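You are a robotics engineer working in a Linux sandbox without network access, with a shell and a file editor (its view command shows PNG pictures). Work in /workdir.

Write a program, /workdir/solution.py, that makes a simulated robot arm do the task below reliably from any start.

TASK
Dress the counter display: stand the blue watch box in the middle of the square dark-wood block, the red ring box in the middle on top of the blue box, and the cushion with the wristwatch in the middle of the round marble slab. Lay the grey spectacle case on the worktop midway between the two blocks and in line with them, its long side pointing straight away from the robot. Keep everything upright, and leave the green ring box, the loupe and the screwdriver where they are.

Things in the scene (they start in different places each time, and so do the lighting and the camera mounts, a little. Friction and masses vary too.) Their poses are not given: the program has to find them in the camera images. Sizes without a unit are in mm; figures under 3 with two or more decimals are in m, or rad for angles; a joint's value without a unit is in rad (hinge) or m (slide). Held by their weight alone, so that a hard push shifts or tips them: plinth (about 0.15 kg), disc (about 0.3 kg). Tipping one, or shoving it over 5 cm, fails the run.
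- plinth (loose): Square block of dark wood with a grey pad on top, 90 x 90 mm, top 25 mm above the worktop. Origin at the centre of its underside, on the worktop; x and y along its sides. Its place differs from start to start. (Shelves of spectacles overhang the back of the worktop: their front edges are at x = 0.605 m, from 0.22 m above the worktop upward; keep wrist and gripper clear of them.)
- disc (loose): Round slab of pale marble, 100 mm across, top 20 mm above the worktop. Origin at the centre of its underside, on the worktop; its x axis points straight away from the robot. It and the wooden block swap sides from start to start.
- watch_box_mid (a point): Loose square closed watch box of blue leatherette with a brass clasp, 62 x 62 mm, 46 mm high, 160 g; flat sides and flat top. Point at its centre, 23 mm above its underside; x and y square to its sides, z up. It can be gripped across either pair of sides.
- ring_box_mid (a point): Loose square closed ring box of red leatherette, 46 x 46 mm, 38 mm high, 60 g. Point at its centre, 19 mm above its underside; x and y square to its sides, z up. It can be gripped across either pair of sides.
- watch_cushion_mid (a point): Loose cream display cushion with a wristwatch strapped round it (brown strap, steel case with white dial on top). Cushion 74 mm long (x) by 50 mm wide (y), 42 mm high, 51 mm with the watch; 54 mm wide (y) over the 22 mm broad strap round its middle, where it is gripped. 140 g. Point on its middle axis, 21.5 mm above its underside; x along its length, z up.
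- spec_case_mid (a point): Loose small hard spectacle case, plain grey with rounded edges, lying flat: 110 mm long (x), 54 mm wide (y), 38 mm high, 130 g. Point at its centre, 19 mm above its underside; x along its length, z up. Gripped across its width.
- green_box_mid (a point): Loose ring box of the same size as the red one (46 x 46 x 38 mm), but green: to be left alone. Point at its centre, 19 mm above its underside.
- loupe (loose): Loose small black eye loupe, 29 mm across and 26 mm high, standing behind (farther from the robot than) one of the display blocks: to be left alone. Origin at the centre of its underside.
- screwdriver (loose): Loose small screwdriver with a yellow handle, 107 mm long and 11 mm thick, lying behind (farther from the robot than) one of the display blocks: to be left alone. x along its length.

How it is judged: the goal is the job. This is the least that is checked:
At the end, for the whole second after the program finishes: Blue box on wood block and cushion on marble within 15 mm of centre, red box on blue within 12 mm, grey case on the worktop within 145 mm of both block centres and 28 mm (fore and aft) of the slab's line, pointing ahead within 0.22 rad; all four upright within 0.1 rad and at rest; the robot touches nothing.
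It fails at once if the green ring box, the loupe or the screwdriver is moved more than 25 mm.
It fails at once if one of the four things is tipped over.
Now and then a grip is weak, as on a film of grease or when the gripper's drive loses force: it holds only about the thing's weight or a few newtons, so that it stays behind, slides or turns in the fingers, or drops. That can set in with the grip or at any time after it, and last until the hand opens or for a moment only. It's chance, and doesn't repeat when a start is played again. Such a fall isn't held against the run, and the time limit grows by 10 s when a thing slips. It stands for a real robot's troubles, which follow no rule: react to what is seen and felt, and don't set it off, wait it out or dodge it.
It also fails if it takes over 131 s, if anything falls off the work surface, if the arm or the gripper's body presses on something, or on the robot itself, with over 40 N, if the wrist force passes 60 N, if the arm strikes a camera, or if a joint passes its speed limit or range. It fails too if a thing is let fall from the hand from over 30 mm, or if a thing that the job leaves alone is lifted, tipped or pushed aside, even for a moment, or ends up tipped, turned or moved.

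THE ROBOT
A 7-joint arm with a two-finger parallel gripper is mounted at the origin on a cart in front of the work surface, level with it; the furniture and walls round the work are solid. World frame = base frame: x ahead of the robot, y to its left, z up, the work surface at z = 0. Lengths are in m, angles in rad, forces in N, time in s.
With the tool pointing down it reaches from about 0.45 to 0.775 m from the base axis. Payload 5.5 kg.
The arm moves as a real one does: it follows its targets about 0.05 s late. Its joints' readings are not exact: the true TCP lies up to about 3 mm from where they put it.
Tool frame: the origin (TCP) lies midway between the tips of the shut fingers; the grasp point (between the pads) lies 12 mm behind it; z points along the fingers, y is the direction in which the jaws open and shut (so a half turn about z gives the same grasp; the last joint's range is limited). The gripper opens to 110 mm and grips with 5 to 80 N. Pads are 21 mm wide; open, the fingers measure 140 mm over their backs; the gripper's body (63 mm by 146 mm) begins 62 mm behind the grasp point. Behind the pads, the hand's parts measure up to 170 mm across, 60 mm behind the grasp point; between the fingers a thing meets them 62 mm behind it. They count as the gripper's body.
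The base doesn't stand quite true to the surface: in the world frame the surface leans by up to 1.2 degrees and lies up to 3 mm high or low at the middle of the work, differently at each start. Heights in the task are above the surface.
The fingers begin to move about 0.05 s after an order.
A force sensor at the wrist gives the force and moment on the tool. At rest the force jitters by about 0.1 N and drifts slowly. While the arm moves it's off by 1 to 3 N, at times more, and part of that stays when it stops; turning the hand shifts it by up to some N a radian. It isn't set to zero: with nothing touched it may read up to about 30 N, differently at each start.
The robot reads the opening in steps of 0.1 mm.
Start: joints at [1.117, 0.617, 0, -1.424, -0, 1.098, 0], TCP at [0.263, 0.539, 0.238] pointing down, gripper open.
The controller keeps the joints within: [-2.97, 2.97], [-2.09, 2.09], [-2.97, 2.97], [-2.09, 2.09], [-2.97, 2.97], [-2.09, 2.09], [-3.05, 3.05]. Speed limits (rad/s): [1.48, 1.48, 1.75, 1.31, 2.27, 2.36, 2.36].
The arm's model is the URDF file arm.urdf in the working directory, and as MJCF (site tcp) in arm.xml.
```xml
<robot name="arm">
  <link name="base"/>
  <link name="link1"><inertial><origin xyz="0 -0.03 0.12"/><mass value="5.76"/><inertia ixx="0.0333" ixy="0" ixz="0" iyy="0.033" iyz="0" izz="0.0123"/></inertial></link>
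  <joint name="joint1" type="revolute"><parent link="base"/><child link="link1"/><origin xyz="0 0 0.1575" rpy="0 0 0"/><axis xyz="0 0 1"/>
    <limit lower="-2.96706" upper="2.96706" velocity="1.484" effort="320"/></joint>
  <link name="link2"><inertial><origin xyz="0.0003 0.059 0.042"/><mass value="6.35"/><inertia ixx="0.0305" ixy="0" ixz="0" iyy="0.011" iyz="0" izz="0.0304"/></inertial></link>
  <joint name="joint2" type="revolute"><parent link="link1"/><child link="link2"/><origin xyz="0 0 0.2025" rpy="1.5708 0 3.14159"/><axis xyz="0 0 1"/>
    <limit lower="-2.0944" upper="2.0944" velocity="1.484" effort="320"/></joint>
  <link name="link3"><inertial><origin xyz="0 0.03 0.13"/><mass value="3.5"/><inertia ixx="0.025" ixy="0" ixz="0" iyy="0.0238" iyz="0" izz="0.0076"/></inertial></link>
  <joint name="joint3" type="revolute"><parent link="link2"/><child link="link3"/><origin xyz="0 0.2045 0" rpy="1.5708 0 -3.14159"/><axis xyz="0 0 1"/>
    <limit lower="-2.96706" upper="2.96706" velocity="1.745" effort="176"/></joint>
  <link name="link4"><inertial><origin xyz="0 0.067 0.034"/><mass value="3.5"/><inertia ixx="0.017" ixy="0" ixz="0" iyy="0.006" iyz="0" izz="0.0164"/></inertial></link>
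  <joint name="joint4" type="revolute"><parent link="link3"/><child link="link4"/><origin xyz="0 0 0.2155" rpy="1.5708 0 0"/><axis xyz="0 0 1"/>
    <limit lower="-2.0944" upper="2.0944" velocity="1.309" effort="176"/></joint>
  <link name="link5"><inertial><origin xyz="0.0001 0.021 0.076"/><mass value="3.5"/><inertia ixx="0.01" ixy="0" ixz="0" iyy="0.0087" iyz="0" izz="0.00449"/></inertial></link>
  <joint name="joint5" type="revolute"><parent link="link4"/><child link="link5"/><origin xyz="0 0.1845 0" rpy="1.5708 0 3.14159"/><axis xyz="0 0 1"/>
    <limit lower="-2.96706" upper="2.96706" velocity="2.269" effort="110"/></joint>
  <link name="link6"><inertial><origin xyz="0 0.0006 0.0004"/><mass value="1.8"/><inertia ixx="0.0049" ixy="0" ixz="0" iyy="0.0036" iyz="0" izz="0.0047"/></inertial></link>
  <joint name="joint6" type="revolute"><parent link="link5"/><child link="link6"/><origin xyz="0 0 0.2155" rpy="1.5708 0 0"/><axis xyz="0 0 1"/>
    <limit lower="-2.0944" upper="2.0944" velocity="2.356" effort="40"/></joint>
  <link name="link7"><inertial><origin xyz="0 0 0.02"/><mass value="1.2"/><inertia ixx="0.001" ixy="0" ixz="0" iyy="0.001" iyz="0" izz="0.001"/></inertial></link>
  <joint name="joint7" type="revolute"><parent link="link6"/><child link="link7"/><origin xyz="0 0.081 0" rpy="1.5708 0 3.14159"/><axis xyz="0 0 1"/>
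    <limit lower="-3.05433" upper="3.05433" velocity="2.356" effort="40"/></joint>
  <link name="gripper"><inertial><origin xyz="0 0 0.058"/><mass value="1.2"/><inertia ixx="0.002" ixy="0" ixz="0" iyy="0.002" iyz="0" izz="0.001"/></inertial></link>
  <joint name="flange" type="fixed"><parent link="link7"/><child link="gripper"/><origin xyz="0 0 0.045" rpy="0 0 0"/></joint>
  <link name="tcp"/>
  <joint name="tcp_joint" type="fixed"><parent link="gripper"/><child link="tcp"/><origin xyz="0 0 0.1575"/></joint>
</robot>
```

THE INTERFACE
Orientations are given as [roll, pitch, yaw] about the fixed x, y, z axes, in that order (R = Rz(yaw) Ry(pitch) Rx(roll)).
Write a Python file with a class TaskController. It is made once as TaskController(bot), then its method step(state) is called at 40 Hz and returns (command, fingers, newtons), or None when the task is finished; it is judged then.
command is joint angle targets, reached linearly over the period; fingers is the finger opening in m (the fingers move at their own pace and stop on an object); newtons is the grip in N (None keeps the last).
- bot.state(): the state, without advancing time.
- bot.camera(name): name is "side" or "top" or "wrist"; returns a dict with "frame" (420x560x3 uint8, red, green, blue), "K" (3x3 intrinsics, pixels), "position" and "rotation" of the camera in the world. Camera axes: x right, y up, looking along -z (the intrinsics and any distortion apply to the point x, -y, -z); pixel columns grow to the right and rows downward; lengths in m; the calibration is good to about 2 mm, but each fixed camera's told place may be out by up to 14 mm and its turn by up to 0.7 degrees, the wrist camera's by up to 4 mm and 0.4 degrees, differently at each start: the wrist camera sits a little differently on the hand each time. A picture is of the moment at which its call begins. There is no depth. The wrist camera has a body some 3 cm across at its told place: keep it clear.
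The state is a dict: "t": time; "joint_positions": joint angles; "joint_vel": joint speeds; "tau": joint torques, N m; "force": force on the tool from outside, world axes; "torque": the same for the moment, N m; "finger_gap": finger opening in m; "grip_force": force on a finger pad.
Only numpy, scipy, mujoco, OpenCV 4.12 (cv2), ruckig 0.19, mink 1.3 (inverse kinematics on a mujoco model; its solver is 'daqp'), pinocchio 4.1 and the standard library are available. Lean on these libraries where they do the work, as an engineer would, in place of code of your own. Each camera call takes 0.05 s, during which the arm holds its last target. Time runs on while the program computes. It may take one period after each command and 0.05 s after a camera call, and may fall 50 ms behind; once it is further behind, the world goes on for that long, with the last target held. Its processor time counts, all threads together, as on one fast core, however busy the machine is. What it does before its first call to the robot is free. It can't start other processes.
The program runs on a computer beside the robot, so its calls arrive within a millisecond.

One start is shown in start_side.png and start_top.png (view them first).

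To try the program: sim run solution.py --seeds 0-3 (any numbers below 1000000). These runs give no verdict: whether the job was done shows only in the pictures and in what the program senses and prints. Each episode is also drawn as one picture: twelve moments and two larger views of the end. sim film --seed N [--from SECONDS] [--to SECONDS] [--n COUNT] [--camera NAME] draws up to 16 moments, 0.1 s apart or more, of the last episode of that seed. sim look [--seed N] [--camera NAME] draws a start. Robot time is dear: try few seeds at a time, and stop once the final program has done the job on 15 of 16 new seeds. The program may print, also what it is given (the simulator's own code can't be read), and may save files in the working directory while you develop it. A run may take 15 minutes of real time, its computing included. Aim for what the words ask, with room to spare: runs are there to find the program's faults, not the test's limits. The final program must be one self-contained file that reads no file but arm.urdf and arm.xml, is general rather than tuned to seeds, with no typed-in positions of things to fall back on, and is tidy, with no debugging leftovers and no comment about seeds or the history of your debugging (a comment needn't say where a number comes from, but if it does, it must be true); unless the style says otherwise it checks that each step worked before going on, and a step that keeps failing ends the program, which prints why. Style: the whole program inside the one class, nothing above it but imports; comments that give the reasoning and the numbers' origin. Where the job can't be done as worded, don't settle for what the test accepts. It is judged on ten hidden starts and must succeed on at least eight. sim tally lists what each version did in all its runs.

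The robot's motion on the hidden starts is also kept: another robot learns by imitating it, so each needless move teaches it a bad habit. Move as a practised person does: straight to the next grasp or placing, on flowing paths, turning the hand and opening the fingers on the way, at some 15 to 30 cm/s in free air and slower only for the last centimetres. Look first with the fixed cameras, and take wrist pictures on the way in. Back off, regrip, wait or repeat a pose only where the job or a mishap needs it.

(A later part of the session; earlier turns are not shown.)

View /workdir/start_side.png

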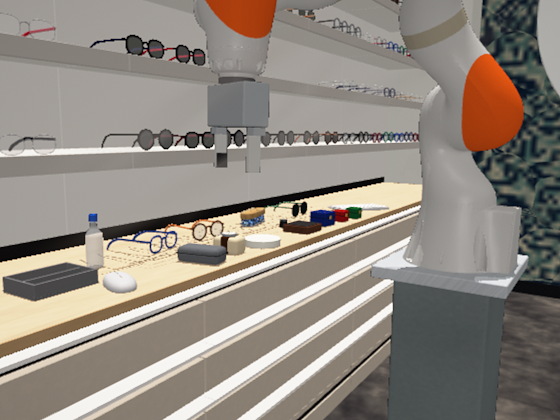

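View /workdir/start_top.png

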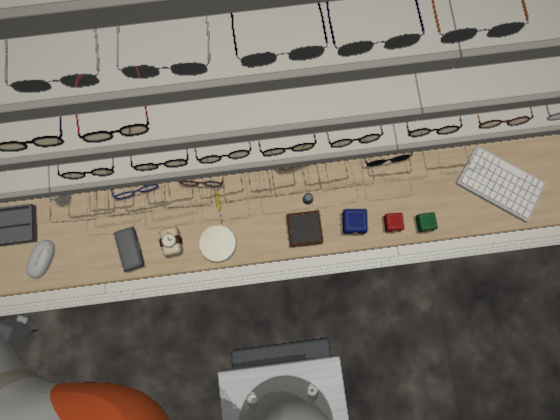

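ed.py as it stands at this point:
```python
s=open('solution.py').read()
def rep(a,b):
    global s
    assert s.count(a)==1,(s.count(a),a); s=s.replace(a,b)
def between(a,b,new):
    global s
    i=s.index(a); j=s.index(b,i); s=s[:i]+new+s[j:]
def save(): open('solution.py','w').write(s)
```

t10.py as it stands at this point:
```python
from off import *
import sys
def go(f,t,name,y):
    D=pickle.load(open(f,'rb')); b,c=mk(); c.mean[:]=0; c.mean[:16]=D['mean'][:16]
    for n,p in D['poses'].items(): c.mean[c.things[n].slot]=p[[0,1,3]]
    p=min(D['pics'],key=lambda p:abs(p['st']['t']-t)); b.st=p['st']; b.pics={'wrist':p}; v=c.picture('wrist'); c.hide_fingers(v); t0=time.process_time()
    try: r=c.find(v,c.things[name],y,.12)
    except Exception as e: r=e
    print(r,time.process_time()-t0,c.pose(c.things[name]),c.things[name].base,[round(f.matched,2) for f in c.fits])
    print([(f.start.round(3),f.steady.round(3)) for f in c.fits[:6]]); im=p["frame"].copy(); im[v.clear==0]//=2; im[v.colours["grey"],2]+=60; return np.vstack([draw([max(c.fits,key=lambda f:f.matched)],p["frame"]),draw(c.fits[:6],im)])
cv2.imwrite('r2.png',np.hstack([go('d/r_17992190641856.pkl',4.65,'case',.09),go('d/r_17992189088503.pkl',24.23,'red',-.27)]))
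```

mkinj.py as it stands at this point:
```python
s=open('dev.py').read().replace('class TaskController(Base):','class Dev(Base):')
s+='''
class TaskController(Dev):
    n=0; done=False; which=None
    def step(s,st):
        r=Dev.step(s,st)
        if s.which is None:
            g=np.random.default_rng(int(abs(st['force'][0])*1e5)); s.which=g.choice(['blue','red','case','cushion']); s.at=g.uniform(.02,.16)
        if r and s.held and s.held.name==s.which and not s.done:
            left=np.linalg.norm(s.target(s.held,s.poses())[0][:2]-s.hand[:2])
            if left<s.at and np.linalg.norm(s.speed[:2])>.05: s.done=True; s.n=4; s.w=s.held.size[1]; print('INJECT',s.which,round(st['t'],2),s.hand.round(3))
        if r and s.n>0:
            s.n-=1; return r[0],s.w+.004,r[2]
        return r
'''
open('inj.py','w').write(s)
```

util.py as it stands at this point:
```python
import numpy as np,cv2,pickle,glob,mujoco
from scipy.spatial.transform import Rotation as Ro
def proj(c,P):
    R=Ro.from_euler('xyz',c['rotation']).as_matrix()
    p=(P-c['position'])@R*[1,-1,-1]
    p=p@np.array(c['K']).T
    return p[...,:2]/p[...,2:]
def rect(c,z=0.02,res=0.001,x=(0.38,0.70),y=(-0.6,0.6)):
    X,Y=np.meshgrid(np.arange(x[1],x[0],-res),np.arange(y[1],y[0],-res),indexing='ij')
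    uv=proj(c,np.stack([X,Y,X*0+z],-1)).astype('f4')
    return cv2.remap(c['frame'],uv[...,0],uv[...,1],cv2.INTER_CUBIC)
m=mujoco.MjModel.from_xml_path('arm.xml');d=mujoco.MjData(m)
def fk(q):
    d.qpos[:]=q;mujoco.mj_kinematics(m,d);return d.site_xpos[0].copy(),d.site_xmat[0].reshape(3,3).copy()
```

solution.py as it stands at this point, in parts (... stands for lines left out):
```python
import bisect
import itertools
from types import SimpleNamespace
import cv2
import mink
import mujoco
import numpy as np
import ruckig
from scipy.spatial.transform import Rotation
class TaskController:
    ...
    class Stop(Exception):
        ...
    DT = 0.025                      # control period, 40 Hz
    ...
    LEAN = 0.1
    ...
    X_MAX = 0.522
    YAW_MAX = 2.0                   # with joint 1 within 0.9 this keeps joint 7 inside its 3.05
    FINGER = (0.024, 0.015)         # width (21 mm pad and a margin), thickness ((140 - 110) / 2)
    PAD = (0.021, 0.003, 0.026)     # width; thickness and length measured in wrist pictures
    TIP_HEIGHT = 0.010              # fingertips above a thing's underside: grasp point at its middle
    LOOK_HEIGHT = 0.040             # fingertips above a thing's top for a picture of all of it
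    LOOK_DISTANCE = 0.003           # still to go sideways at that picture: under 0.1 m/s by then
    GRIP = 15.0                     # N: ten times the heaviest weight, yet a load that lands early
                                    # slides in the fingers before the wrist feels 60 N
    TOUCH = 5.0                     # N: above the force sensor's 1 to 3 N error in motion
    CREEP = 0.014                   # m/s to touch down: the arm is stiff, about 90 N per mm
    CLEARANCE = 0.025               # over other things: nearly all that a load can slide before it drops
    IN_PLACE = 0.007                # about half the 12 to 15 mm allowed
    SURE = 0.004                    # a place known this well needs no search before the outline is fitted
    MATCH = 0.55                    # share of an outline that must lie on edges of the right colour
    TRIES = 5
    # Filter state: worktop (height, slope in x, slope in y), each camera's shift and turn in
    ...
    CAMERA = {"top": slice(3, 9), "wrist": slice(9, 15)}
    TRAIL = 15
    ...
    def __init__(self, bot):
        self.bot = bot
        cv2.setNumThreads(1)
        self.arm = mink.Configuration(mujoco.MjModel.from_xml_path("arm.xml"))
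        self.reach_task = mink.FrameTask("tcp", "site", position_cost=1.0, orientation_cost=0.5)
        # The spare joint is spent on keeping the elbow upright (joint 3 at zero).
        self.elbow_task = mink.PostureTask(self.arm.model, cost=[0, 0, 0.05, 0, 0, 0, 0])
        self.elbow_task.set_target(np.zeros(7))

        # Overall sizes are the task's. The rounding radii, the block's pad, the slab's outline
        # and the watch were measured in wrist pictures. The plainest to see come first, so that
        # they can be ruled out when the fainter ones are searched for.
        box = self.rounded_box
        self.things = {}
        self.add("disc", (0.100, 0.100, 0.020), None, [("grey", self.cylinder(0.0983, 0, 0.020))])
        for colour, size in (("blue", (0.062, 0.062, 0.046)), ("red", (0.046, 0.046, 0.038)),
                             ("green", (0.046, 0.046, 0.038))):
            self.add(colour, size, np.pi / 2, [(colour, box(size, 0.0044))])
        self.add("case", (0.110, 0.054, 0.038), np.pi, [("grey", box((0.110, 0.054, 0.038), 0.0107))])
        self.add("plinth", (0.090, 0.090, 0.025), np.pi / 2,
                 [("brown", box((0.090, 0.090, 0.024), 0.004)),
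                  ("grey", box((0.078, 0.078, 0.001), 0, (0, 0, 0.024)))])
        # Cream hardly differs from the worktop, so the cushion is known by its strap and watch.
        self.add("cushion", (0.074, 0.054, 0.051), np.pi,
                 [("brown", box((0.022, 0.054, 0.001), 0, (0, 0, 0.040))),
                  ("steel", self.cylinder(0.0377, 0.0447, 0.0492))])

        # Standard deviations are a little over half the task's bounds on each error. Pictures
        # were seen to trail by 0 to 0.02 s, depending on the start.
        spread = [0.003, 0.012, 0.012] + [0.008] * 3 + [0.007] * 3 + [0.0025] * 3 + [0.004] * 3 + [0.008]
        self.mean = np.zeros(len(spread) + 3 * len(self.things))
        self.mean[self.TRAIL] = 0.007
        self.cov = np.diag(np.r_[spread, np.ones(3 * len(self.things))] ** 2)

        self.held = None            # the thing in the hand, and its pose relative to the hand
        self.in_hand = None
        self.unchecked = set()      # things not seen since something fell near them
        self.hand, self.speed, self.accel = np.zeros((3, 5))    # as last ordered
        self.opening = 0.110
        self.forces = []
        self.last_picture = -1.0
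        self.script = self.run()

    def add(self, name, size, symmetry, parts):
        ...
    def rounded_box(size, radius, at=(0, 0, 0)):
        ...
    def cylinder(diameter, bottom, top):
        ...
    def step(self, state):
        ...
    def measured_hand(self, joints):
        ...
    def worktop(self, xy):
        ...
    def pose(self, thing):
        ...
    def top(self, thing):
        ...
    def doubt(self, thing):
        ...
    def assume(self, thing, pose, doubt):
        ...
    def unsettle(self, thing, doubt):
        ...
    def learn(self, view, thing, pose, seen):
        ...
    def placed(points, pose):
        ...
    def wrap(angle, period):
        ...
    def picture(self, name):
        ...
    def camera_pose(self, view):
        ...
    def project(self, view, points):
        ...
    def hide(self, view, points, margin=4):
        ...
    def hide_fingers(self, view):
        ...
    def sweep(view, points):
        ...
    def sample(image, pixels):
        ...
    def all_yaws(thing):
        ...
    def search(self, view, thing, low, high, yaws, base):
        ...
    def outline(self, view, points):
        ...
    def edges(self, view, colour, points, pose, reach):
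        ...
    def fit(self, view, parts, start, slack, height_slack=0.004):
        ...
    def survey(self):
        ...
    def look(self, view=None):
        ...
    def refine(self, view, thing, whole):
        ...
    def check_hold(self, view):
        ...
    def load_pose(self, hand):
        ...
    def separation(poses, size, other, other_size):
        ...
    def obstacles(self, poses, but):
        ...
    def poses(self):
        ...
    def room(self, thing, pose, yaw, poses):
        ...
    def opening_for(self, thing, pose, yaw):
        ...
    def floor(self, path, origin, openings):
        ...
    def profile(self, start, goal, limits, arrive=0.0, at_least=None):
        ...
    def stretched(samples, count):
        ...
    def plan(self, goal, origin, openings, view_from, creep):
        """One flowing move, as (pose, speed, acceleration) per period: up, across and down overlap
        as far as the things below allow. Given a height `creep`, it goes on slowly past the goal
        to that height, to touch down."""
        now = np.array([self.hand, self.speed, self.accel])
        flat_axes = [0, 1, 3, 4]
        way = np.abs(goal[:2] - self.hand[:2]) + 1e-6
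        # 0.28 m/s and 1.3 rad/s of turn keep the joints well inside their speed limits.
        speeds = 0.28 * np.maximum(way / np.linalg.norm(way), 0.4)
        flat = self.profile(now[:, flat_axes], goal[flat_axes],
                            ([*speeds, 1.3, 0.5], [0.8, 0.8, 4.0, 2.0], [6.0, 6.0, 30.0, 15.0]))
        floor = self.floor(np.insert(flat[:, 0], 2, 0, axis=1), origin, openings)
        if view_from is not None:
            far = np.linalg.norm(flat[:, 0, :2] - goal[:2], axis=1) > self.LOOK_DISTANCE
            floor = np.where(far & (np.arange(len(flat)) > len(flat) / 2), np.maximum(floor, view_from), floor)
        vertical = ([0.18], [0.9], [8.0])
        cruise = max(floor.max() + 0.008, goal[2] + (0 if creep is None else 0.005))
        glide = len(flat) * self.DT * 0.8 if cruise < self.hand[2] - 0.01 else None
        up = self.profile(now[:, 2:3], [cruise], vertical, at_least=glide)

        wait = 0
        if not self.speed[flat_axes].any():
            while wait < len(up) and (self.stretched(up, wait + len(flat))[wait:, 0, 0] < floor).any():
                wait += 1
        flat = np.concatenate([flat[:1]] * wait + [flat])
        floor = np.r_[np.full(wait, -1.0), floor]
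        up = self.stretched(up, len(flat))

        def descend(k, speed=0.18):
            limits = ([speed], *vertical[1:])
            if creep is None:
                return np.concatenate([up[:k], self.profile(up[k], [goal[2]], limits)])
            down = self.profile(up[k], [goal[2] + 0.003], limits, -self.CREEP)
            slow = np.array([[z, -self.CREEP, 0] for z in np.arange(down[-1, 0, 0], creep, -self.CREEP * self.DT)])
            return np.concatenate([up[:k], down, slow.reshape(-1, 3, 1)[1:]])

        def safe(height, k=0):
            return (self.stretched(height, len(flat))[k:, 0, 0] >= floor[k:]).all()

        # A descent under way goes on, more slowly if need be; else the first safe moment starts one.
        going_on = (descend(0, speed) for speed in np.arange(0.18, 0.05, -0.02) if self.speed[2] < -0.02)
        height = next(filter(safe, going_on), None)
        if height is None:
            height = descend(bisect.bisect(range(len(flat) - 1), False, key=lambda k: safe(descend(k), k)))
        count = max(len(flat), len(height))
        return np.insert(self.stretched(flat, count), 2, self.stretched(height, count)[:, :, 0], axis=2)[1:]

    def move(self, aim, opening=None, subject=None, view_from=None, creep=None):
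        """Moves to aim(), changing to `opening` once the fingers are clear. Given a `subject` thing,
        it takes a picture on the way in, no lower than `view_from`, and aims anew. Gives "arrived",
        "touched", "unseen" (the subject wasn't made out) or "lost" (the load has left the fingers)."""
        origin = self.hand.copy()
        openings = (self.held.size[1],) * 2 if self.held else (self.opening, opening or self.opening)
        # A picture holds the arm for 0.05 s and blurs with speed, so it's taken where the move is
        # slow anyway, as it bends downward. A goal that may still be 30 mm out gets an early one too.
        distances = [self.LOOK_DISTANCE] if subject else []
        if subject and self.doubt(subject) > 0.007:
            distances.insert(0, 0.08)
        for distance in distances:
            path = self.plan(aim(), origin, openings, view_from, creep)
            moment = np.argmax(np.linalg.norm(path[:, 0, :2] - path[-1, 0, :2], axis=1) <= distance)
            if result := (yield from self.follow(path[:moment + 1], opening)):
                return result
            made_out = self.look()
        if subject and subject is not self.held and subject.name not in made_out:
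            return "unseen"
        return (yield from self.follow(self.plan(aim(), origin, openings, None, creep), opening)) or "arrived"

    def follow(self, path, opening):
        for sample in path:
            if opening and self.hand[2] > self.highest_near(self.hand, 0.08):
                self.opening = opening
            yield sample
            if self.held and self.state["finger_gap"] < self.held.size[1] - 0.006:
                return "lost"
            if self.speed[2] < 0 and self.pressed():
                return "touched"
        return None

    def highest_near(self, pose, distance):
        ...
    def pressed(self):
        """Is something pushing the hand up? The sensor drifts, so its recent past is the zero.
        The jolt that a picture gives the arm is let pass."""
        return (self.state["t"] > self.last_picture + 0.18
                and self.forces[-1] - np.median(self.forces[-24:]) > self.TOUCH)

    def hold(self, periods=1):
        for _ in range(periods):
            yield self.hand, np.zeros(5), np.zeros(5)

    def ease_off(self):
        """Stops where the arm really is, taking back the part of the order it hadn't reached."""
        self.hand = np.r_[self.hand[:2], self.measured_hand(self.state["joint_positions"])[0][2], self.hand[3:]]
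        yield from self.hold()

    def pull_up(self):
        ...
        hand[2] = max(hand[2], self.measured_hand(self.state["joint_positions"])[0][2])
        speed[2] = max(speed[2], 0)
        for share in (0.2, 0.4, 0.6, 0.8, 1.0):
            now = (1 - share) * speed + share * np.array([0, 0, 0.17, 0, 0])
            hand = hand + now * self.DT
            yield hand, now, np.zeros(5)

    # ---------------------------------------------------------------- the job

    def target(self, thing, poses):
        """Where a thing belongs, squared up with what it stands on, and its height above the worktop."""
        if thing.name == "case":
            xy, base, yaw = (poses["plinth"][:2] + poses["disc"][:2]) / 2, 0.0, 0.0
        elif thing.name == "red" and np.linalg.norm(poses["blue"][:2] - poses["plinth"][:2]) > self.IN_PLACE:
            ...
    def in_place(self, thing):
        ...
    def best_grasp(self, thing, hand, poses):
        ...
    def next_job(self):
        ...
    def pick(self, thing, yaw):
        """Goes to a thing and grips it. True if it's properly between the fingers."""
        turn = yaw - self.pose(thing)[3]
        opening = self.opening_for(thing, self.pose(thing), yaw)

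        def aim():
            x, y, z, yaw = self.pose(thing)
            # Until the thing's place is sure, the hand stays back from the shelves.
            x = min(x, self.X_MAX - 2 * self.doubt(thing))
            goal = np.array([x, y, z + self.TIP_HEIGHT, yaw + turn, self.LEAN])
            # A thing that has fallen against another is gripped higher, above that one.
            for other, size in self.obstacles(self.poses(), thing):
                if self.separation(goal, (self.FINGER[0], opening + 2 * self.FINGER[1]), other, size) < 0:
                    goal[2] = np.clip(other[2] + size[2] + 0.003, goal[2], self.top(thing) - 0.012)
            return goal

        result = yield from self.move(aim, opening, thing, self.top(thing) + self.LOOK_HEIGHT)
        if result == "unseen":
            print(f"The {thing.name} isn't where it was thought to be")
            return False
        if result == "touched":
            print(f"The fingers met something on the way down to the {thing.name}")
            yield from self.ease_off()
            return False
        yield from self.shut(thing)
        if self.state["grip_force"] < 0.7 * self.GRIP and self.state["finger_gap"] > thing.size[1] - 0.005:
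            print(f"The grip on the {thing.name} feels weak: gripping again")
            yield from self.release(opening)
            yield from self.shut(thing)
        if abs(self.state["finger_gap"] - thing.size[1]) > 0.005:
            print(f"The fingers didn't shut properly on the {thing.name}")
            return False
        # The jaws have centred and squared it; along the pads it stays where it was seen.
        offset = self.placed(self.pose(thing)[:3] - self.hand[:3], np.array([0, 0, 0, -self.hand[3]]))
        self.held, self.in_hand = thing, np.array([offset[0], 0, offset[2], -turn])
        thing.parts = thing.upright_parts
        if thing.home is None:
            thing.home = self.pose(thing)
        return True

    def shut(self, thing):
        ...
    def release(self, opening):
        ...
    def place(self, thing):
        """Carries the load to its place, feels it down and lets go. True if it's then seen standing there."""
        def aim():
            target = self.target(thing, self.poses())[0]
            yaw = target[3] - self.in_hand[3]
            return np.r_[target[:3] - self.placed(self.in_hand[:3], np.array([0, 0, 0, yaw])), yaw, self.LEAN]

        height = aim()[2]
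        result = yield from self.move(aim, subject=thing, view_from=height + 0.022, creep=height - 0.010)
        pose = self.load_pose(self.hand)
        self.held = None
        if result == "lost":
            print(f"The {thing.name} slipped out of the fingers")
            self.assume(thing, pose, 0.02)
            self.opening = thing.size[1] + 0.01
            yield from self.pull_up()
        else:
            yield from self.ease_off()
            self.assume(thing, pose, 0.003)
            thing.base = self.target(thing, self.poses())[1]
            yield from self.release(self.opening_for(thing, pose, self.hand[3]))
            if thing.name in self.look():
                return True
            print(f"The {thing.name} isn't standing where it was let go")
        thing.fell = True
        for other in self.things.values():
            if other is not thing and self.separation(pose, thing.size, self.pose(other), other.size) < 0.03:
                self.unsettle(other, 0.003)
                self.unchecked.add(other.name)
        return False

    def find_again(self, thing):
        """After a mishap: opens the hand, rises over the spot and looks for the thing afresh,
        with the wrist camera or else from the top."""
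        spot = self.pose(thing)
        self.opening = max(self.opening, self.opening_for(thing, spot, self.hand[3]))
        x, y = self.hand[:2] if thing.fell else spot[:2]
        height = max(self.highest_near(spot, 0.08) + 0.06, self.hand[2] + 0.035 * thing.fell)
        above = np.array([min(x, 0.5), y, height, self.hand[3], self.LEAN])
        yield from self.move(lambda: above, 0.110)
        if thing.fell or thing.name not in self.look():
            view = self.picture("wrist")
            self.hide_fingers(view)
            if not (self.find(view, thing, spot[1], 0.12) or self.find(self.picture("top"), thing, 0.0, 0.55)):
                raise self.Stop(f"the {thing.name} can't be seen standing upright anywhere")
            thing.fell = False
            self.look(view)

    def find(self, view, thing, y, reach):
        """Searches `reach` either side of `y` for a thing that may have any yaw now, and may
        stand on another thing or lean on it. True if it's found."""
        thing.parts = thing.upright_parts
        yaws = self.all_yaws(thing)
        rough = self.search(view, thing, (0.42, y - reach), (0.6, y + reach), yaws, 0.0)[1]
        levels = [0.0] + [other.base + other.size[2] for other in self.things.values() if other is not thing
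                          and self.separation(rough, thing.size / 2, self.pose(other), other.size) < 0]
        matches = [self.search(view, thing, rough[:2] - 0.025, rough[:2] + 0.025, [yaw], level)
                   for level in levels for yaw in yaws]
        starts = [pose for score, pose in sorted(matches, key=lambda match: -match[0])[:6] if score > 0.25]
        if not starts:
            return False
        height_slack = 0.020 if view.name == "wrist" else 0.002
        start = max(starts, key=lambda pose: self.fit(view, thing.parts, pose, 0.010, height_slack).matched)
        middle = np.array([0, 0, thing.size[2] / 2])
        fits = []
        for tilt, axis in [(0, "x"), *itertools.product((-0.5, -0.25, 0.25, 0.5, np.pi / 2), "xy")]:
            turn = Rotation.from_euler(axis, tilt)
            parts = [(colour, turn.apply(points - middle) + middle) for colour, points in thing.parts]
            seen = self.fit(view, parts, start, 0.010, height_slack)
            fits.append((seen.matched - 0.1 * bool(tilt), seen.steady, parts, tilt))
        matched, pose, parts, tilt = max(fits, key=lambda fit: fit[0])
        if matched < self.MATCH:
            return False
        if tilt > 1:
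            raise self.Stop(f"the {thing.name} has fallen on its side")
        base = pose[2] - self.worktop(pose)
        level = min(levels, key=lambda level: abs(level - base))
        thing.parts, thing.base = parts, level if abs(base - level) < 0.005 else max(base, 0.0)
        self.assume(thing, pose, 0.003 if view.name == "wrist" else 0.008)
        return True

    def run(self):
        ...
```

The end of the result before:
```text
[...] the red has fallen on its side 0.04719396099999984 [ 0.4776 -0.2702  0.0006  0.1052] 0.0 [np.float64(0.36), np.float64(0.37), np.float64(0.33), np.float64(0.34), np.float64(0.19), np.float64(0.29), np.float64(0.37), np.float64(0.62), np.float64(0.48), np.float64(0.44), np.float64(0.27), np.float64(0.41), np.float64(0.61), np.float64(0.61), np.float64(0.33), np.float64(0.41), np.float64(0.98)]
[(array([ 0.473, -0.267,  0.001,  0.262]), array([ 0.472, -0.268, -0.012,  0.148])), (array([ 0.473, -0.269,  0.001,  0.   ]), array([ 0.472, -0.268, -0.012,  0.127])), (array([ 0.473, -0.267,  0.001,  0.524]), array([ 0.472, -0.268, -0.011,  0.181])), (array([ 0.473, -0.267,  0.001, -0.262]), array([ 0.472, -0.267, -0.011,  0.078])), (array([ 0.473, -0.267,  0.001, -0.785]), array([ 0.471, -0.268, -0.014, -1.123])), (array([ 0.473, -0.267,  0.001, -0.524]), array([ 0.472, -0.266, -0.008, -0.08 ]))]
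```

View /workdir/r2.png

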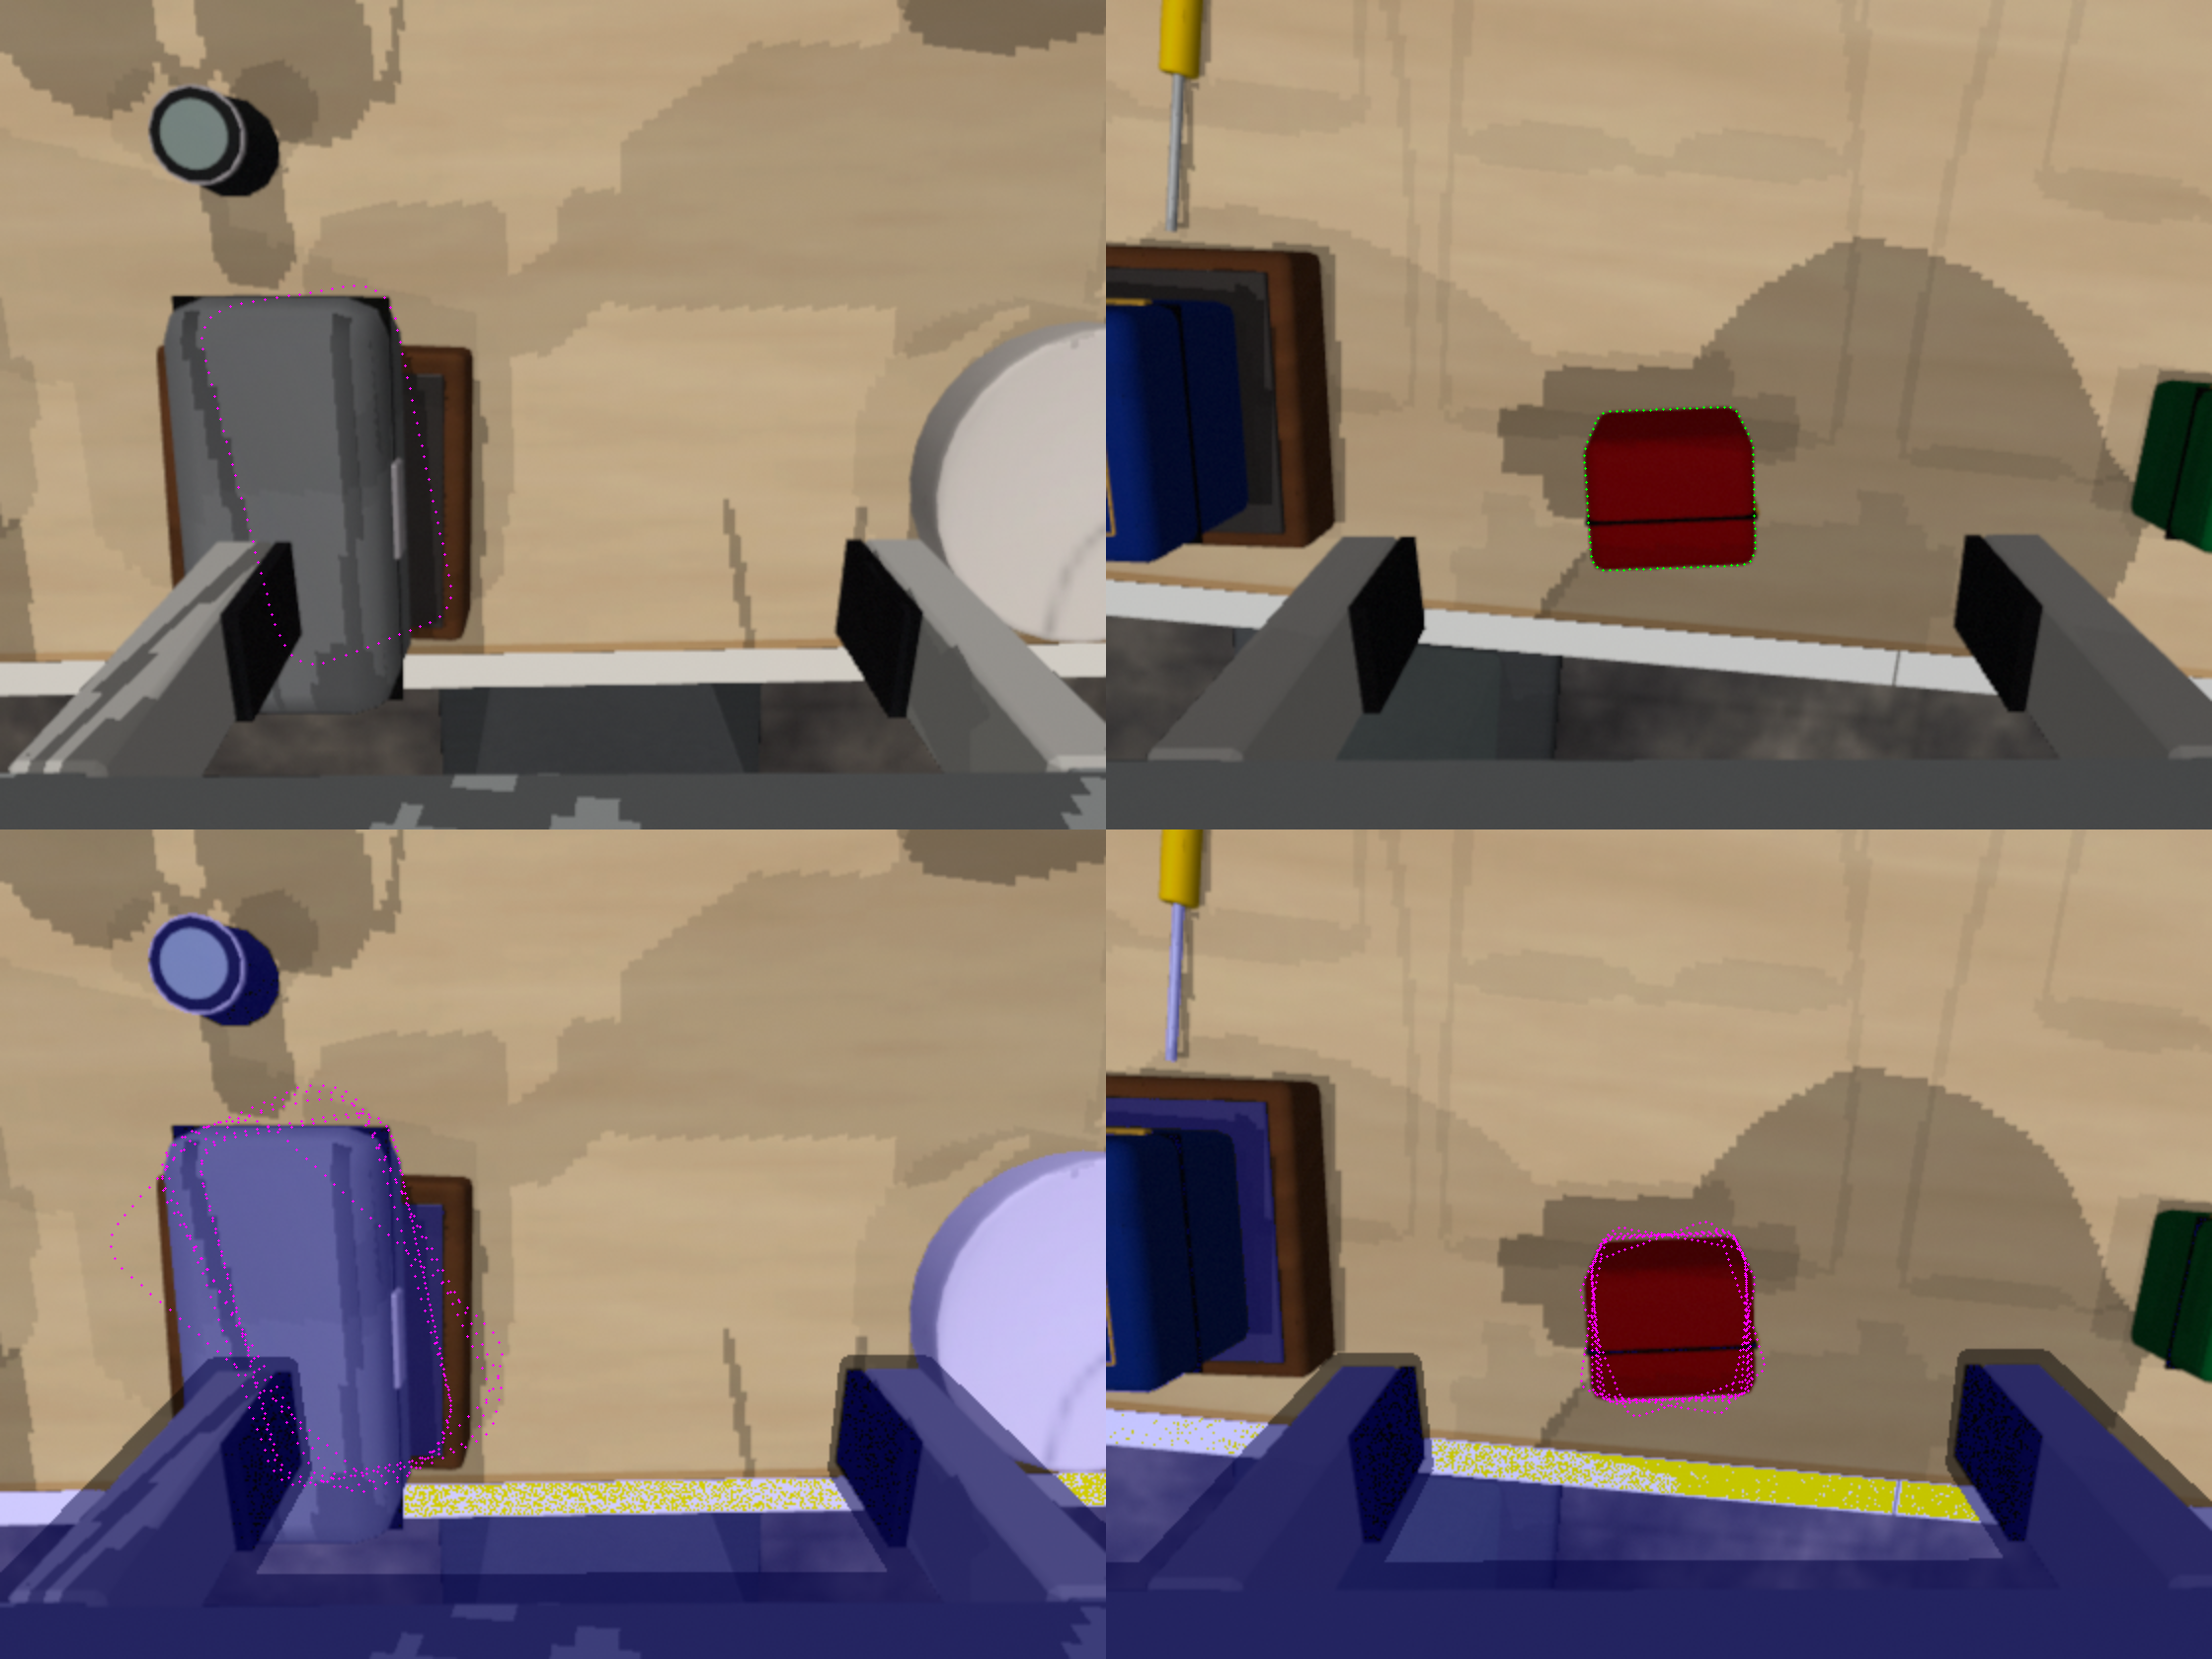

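```bash
cd /workdir; python - <<'E'
from ed import *
between("        matches = [self.search","        if not starts:",'''        starts = []
        for level in levels:
            matches = [self.search(view, thing, rough[:2] - 0.025, rough[:2] + 0.025, [yaw], level) for yaw in yaws]
            # A support of the same colour pulls the match aside, so each is tried shifted as well.
            starts += [np.r_[self.placed(np.array([0, shift, 0]), pose), pose[3]]
                       for score, pose in sorted(matches, key=lambda match: -match[0])[:3] if score > 0.25
                       for shift in (0, -0.012, 0.012)]
''')
between("        if thing.fell or thing.name not in","    def find(",'''        if not thing.fell and thing.name in self.look():
            return
        view = self.picture("wrist")
        if not self.find(view, thing, spot[1], 0.12):
            # From higher up and nearer the robot, the fingers no longer hide any of the row.
            above = np.array([0.46, spot[1], height + 0.04, 0.0, self.LEAN])
            yield from self.move(lambda: above)
            view = self.picture("wrist")
            if not (self.find(view, thing, spot[1], 0.15) or self.find(self.picture("top"), thing, 0.0, 0.55)):
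                raise self.Stop(f"the {thing.name} can't be seen standing upright anywhere")
        thing.fell = False
        self.look(view)

''')
rep("        thing.parts = thing.upright_parts\n        yaws","        if view.name == \"wrist\":\n            self.hide_fingers(view)\n        thing.parts = thing.upright_parts\n        yaws")
save()
E
python t10.py | cut -c1-300 | grep -v '^\[('; python mkdev.py; python mkinj.py;  sim run inj.py --seeds 20,25,26,29,30,31 | grep -v drawn
```

```text
True 0.10067787400000006 [ 0.4855  0.1106  0.0256 -0.0227] 0.025 [np.float64(0.39), np.float64(0.16), np.float64(0.27), np.float64(0.21), np.float64(0.21), np.float64(0.21), np.float64(0.36), np.float64(0.42), np.float64(0.85), np.float64(0.25), np.float64(0.21), np.float64(0.21), np.float64(0.29), 
the red has fallen on its side 0.05199368999999998 [ 0.4776 -0.2702  0.0006  0.1052] 0.0 [np.float64(0.36), np.float64(0.39), np.float64(0.66), np.float64(0.37), np.float64(0.67), np.float64(0.29), np.float64(0.33), np.float64(0.36), np.float64(0.41), np.float64(0.67), np.float64(0.62), np.float64(0
seed 20: ran (24.07 s, 0.05 s of it while the program computed)
  peaks (forces smoothed over 0.04 s; joint_speed as a share of its limit): {'wrist_N': 55.5, 'joint_speed': 0.42}
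  printed:
    INJECT blue 13.93 [ 0.485 -0.077  0.104 -0.005  0.1  ]
    The blue slipped out of the fingers
    The display is dressed
    d/r_17992192344858.pkl {'blue': ([0.0, -0.0, 0.0, 0.0], 2), 'red': ([1.0, 0.0, -0.0, 0.0], 1), 'cushion': ([0.0, 0.0, -0.0, -7.0], 1), 'case': ([-0.0, -1.0, 0.0, 3.0], 1)}
seed 25: ran (26.25 s, 0.12 s of it while the program computed)
  peaks (forces smoothed over 0.04 s; joint_speed as a share of its limit): {'wrist_N': 20.52, 'joint_speed': 0.47}
  printed:
    INJECT case 3.7 [ 0.488  0.151  0.095 -0.019  0.1  ]
    The case slipped out of the fingers
    The display is dressed
    d/r_17992192420956.pkl {'blue': ([0.0, 0.0, -0.0, 0.0], 1), 'red': ([1.0, 0.0, -0.0, -6.0], 1), 'cushion': ([-1.0, 0.0, 0.0, -3.0], 1), 'case': ([0.0, 0.0, -0.0, -2.0], 2)}
seed 26: ran (25.02 s, 0.12 s of it while the program computed)
  peaks (forces smoothed over 0.04 s; joint_speed as a share of its limit): {'wrist_N': 22.34, 'joint_speed': 0.42}
  printed:
    INJECT case 3.8 [ 0.491  0.115  0.092 -0.034  0.1  ]
    The case slipped out of the fingers
    The display is dressed
    d/r_17992192387996.pkl {'blue': ([0.0, 0.0, 0.0, -1.0], 1), 'red': ([0.0, -0.0, 0.0, 7.0], 1), 'cushion': ([-1.0, 0.0, -0.0, -3.0], 1), 'case': ([-0.0, 0.0, -0.0, -1.0], 2)}
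seed 29: stopped at 13.45 s: the force at the wrist passed 60 N (13.45 s, 0.05 s of it while the program computed)
  peaks (forces smoothed over 0.04 s; joint_speed as a share of its limit): {'wrist_N': 61.3, 'joint_speed': 0.78}
  printed:
    INJECT cushion 13.2 [ 0.487 -0.17   0.072  0.06   0.1  ]
seed 30: ran (24.79 s, 0.12 s of it while the program computed)
  peaks (forces smoothed over 0.04 s; joint_speed as a share of its limit): {'wrist_N': 22.4, 'joint_speed': 0.48}
  printed:
    INJECT case 3.77 [ 0.491  0.132  0.085 -0.049  0.1  ]
    The case slipped out of the fingers
    The display is dressed
    d/r_17992192495029.pkl {'blue': ([0.0, -0.0, 0.0, 2.0], 1), 'red': ([0.0, 0.0, 0.0, -1.0], 1), 'cushion': ([-0.0, 0.0, -0.0, -11.0], 1), 'case': ([-0.0, 0.0, -0.0, -10.0], 2)}
seed 31: stopped at 19.65 s: the force at the wrist passed 60 N (19.65 s)
  peaks (forces smoothed over 0.04 s; joint_speed as a share of its limit): {'wrist_N': 65.48, 'joint_speed': 0.75}
  printed:
    INJECT red 19.4 [0.484 0.091 0.116 0.156 0.1  ]
6 run
```

```bash
cd /workdir; sim film --seed 29 --from 13.2 --to 13.5 --n 4 --camera wrist; sim film --seed 31 --from 19.4 --to 19.7 --n 4 --camera wrist; python -c "
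import cv2,glob,os,numpy as np
F=sorted(glob.glob('pics/part*'),key=os.path.getmtime)[-2:]; cv2.imwrite('r2.png',np.vstack([cv2.imread(f) for f in F]))"; python show.py d/r_17992192344858.pkl 13.9 14.4 | tail -20
```

View /workdir/r2.png

```text
picture: /workdir/pics/part_3_29.png
picture: /workdir/pics/part_4_31.png
13.925 [485.9 -57.8 110.7] 0.104 [11.7 -3.2  1.9] 52.0 62.0 15.0 blue
13.950 [485.8 -64.8 108.8] 0.1005 [11.9 -2.2  2.7] 52.0 62.0 15.0 blue
13.975 [485.7 -71.7 106.3] 0.0965 [12.4 -2.7  2.4] 52.0 62.0 15.0 blue
14.000 [485.7 -78.4 103.3] 0.0923 [13.7 -3.6  3.9] 52.0 63.6 0.0 blue
14.025 [485.6 -84.8  99.8] 0.0879 [12.7 -3.6  2.6] 52.0 64.6 0.0 blue
14.050 [485.4 -90.8  95.8] 0.0834 [14.5 -4.7  2.1] 52.0 65.1 0.0 blue
14.075 [485.3 -96.4  91.6] 0.0789 [12.6 -5.7  1.6] 52.0 65.5 0.0 blue
14.100 [ 485.1 -101.5   87.1] 0.0744 [12.2 -4.2  1.2] 52.0 62.7 0.0 blue
14.125 [ 485.  -106.1   82.6] 0.0699 [12.3 -3.9  1.1] 52.0 58.3 0.0 blue
14.150 [ 484.9 -110.2   78. ] 0.0789 [11.2 -4.2  3.4] 72.0 55.7 1.5 None
14.175 [ 485.2 -114.1   74.4] 0.0806 [ -1.1 -29.9 136.1] 72.0 54.3 69.3 None
14.200 [ 485.5 -117.6   75.2] 0.0831 [  4.2   0.2 -13.1] 72.0 53.4 1.5 None
14.225 [ 484.7 -119.4   77.8] 0.0865 [ 8.4 -4.6  2.4] 72.0 56.4 0.0 None
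14.250 [ 484.4 -120.8   80.6] 0.0908 [11.6 -4.3  2. ] 72.0 62.2 0.0 None
14.275 [ 484.3 -121.8   83.6] 0.095 [11.2 -4.8 -0.6] 110.0 66.2 0.0 None
14.300 [ 484.3 -122.2   87.3] 0.0994 [10.3 -2.9  0.4] 110.0 68.5 0.0 None
14.325 [ 484.3 -122.2   91.4] 0.1037 [12.1 -2.2  1.6] 110.0 69.9 0.0 None
14.350 [ 484.4 -122.1   95.7] 0.1079 [13.3 -1.5  1.2] 110.0 73.8 0.0 None
14.375 [ 484.5 -122.1  100.1] 0.1119 [12.8 -2.3  2. ] 110.0 80.4 0.0 None
14.400 [ 484.5 -122.   104.4] 0.1154 [13.3 -2.2  3.2] 110.0 88.6 0.0 None
```

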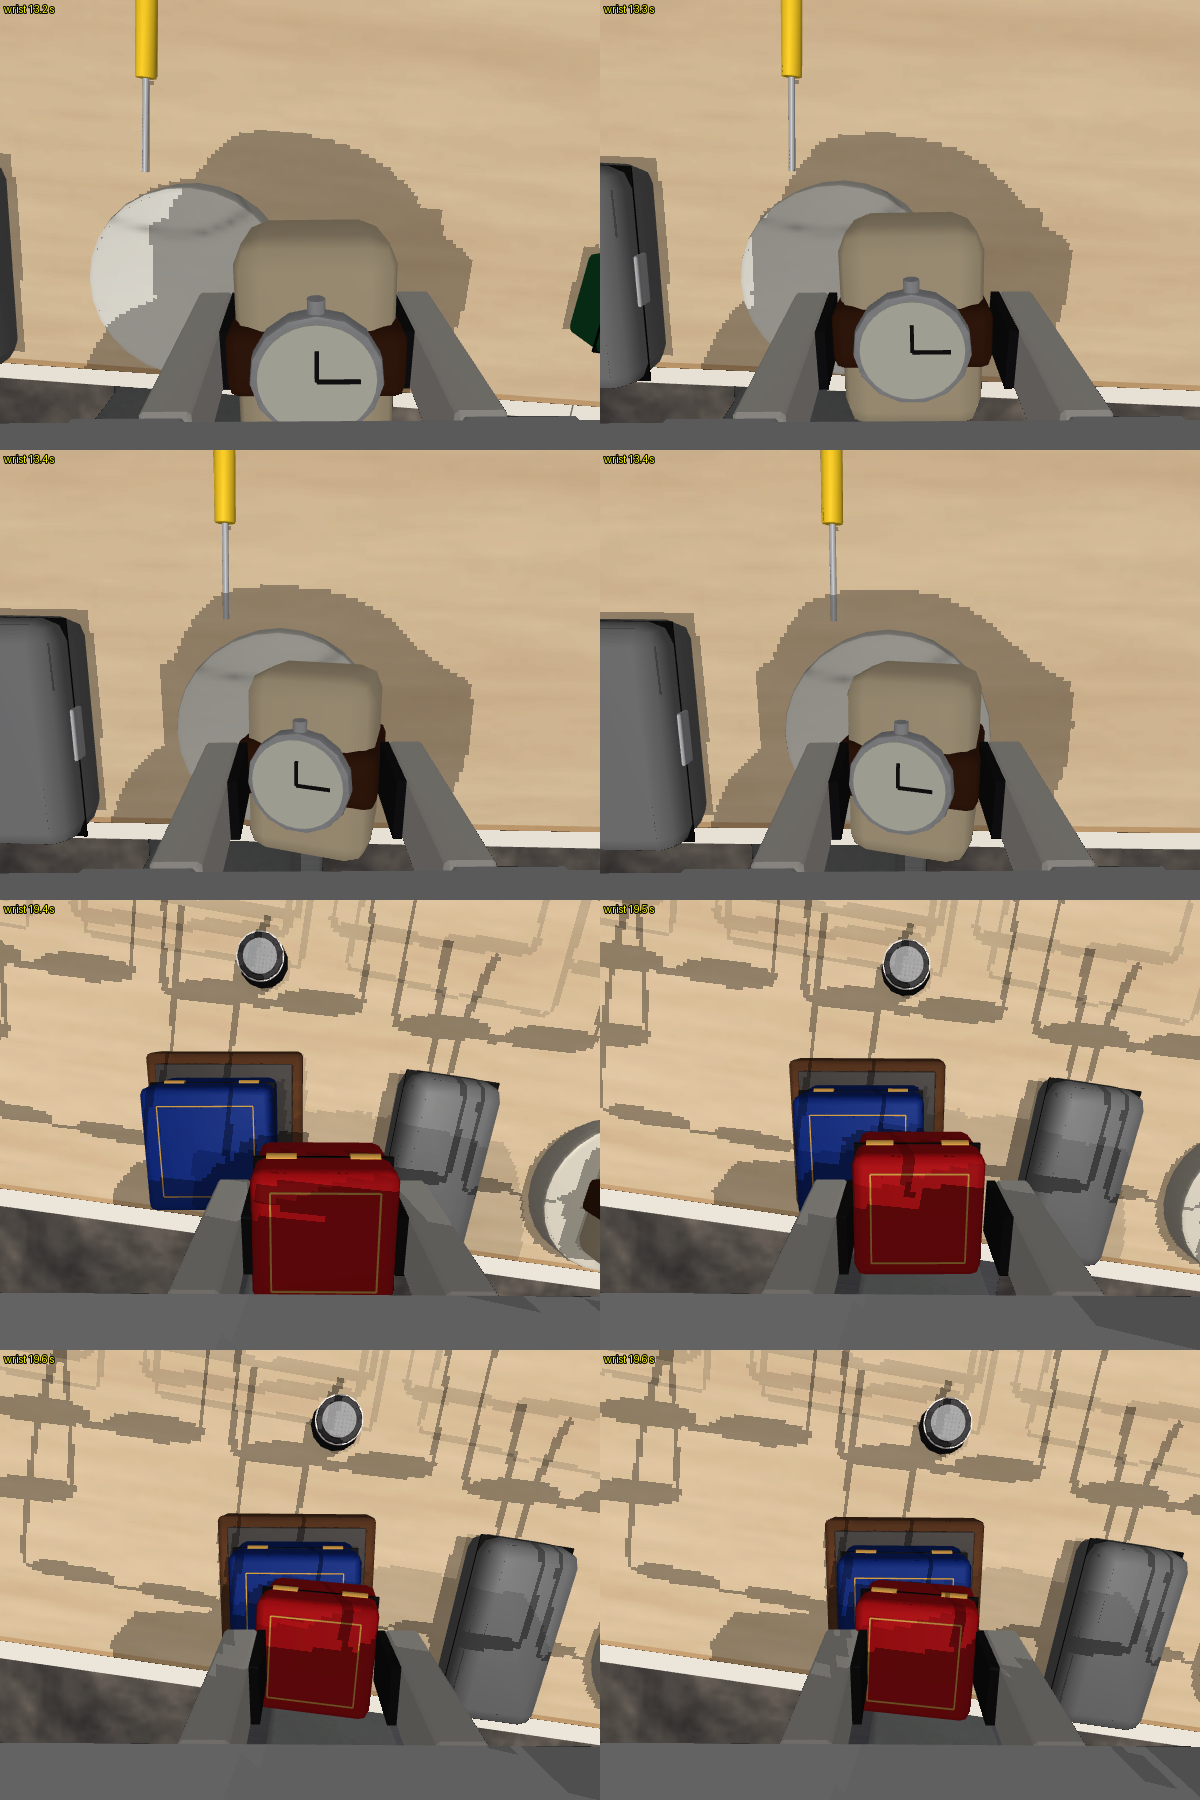

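```bash
cd /workdir; cat > t11.py <<'E'
from util import *
fast=[];slow=[];jolt=[];gf=[]
for f in sorted(glob.glob('d/r_*'))[5:]:
    D=pickle.load(open(f,'rb')); L=D['log']; F=np.array([l['force'][2] for l in L]); pt=np.array([p['st']['t'] for p in D['pics']]); tt=np.array([e[1] for e in D['ev'] if e[2]!='arrived']+[-9])
    for i in range(25,len(L)):
        t=L[i]['t']; v=L[i-1]['speed'][2]
        if L[i]['held'] and L[i-1]['held'] and L[i-3]['held'] and np.abs(tt-t).min()>.3: gf.append(L[i]['grip_force'])
        if v>=0 or ((tt-t>-.3)&(tt-t<.06)).any(): continue
        x=F[i]-np.median(F[i-23:i+1]); (jolt if ((t-pt>0)&(t-pt<=.18)).any() else fast if v<-.02 else slow).append(x)
for n,a in(('fast',fast),('slow',slow),('jolt',jolt)): print(n,len(a),np.sort(a)[-10:].round(1))
print(np.sort(gf)[:30].round(1))
E
python t11.py
```

```text
fast 4916 [3.8 3.8 3.9 4.  4.  4.  4.2 4.4 4.7 4.8]
slow 2348 [3.9 4.  4.  4.  4.  4.1 4.1 4.1 4.2 4.4]
jolt 1254 [6.6 6.6 6.6 6.7 6.8 7.  7.  7.1 7.2 7.6]
[0.  0.  0.  0.  0.  9.9 9.9 9.9 9.9 9.9 9.9 9.9 9.9 9.9 9.9 9.9 9.9 9.9
 9.9 9.9 9.9 9.9 9.9 9.9 9.9 9.9 9.9 9.9 9.9 9.9]
```

```bash
cd /workdir; python - <<'E'
from util import *
for f in sorted(glob.glob('d/r_*'))[5:]:
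    L=pickle.load(open(f,'rb'))['log']; x=[(round(l['t'],2),l['held'],round(l['grip_force'],1),round(l['finger_gap']*1e3,1)) for l in L if l['held'] and 1<l['grip_force']<13.5]
    if x: print(f,len(x),x[0],x[len(x)//2],x[-1])
E
python - <<'E'
from ed import *
rep("    TOUCH = 5.0                     # N: above the force sensor's 1 to 3 N error in motion\n","    TOUCH = 10.0                    # N: twice the largest false reading seen in free descents\n")
between("        The jolt that a picture gives","    def hold(",'''        The jolt that a picture gives the arm adds a few newtons."""
        jolt = 4.0 * (self.state["t"] < self.last_picture + 0.18)
        return self.forces[-1] - np.median(self.forces[-24:]) > self.TOUCH + jolt

''')
rep('''            if self.speed[2] < 0 and self.pressed():
                return "touched"
''','''            if self.held and not self.wary and self.speed[2] < -0.03 and self.state["grip_force"] < 0.3 * self.GRIP:
                return "slack"
            if self.speed[2] < 0 and self.pressed():
                return "touched"
''')
rep('''"touched", "unseen" (the subject wasn't made out) or "lost" (the load has left the fingers)."""''','''"touched", "unseen" (the subject wasn't made out), "slack" (the grip has failed on the way
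        down) or "lost" (the load has left the fingers)."""''')
rep("        self.in_hand = None\n","        self.in_hand = None\n        self.wary = False           # the load may have slid, so it's lowered slowly\n")
rep("        vertical = ([0.18], [0.9], [8.0])\n","        vertical, sink = ([0.18], [0.9], [8.0]), 0.025 if self.wary else 0.18\n")
rep("def descend(k, speed=0.18):","def descend(k, speed=sink):")
rep("np.arange(0.18, 0.05, -0.02)","np.arange(sink, 0.05, -0.02)")
rep('''        pose = self.load_pose(self.hand)
        self.held = None
''','''        if result == "slack":
            print(f"The grip on the {thing.name} has gone slack: lowering it slowly")
            self.wary = True
            self.end_descent()
            result = yield from self.move(aim, subject=thing, creep=height - 0.010)
        pose = self.load_pose(self.hand)
        self.held, self.wary = None, False
''')
between("    def ease_off(","    # ---------------------------------------------------------------- the job",'''    def end_descent(self):
        """Takes back the part of a descent that the arm, being late, hasn't made yet."""
        self.hand, self.speed, self.accel = np.array([self.hand, self.speed, self.accel])
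        if self.speed[2] < 0:
            self.hand[2] = self.measured_hand(self.state["joint_positions"])[0][2]
            self.speed[2] = self.accel[2] = 0

    def pull_up(self):
        """Brakes hard while rising: a fallen load lies right below the fingers."""
        self.end_descent()
        speed = self.speed
        for share in (0.2, 0.4, 0.6, 0.8, 1.0):
            now = (1 - share) * speed + share * np.array([0, 0, 0.17, 0, 0])
            yield self.hand + now * self.DT, now, np.zeros(5)

''')
rep('''            yield from self.ease_off()
            return False''','''            self.end_descent()
            yield from self.hold()
            return False''')
rep("            yield from self.ease_off()\n","            self.end_descent()\n")
save()
E
python mkdev.py; python mkinj.py;  sim run inj.py --seeds 20,29,31,32 | grep -v drawn
```

```text
d/r_17992184797838.pkl 74 (13.38, 'case', 12.4, 53.9) (18.65, 'red', 9.9, 45.9) (19.55, 'red', 9.9, 45.9)
d/r_17992185015790.pkl 3 (18.3, 'case', 12.3, 53.9) (18.32, 'case', 10.9, 53.9) (18.35, 'case', 10.4, 53.9)
d/r_17992192420956.pkl 16 (7.5, 'case', 12.7, 53.9) (7.7, 'case', 12.3, 53.9) (7.88, 'case', 12.3, 53.9)
d/r_17992192495029.pkl 1 (15.47, 'cushion', 12.0, 53.9) (15.47, 'cushion', 12.0, 53.9) (15.47, 'cushion', 12.0, 53.9)
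seed 20: ran (24.27 s)
  peaks (forces smoothed over 0.04 s; joint_speed as a share of its limit): {'wrist_N': 18.76, 'joint_speed': 0.58}
  printed:
    INJECT blue 13.9 [ 0.485 -0.077  0.104 -0.005  0.1  ]
    The grip on the blue has gone slack: lowering it slowly
    The blue slipped out of the fingers
    The display is dressed
    d/r_17992193527777.pkl {'blue': ([0.0, -0.0, 0.0, -0.0], 2), 'red': ([1.0, 0.0, -0.0, -0.0], 1), 'cushion': ([1.0, 0.0, -0.0, -8.0], 1), 'case': ([-0.0, -1.0, 0.0, 3.0], 1)}
seed 29: ran (21.92 s, 0.17 s of it while the program computed)
  peaks (forces smoothed over 0.04 s; joint_speed as a share of its limit): {'wrist_N': 24.21, 'joint_speed': 0.78}
  printed:
    INJECT cushion 13.15 [ 0.487 -0.17   0.072  0.06   0.1  ]
    The grip on the cushion has gone slack: lowering it slowly
    The cushion slipped out of the fingers
    The display is dressed
    d/r_17992193525682.pkl {'blue': ([-0.0, 0.0, -0.0, -3.0], 1), 'red': ([1.0, 0.0, -0.0, -1.0], 1), 'cushion': ([-1.0, -2.0, 0.0, -72.0], 1), 'case': ([1.0, 0.0, -0.0, -3.0], 1)}
seed 31: ran (21.62 s, 0.12 s of it while the program computed)
  peaks (forces smoothed over 0.04 s; joint_speed as a share of its limit): {'wrist_N': 19.21, 'joint_speed': 0.75}
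  printed:
    INJECT red 19.35 [0.484 0.091 0.116 0.156 0.1  ]
    The grip on the red has gone slack: lowering it slowly
    The red slipped out of the fingers
    The display is dressed
    d/r_17992193508134.pkl {'blue': ([0.0, 0.0, 0.0, 7.0], 1), 'red': ([-2.0, 3.0, 0.0, 58.0], 1), 'cushion': ([0.0, 0.0, 0.0, 2.0], 1), 'case': ([0.0, -0.0, -0.0, 4.0], 1)}
seed 32: ran (27.12 s, 0.07 s of it while the program computed)
  peaks (forces smoothed over 0.04 s; joint_speed as a share of its limit): {'wrist_N': 19.99, 'joint_speed': 0.61}
  printed:
    The cushion slipped out of the fingers
    INJECT case 15.03 [ 0.487 -0.026  0.103  0.005  0.1  ]
    The grip on the case has gone slack: lowering it slowly
    The case slipped out of the fingers
    The display is dressed
    d/r_17992193723684.pkl {'blue': ([-0.0, -0.0, 0.0, -1.0], 1), 'red': ([0.0, -0.0, -0.0, -3.0], 1), 'cushion': ([-0.0, 1.0, 0.0, 6.0], 2), 'case': ([-0.0, 0.0, 0.0, 1.0], 2)}
4 run
```

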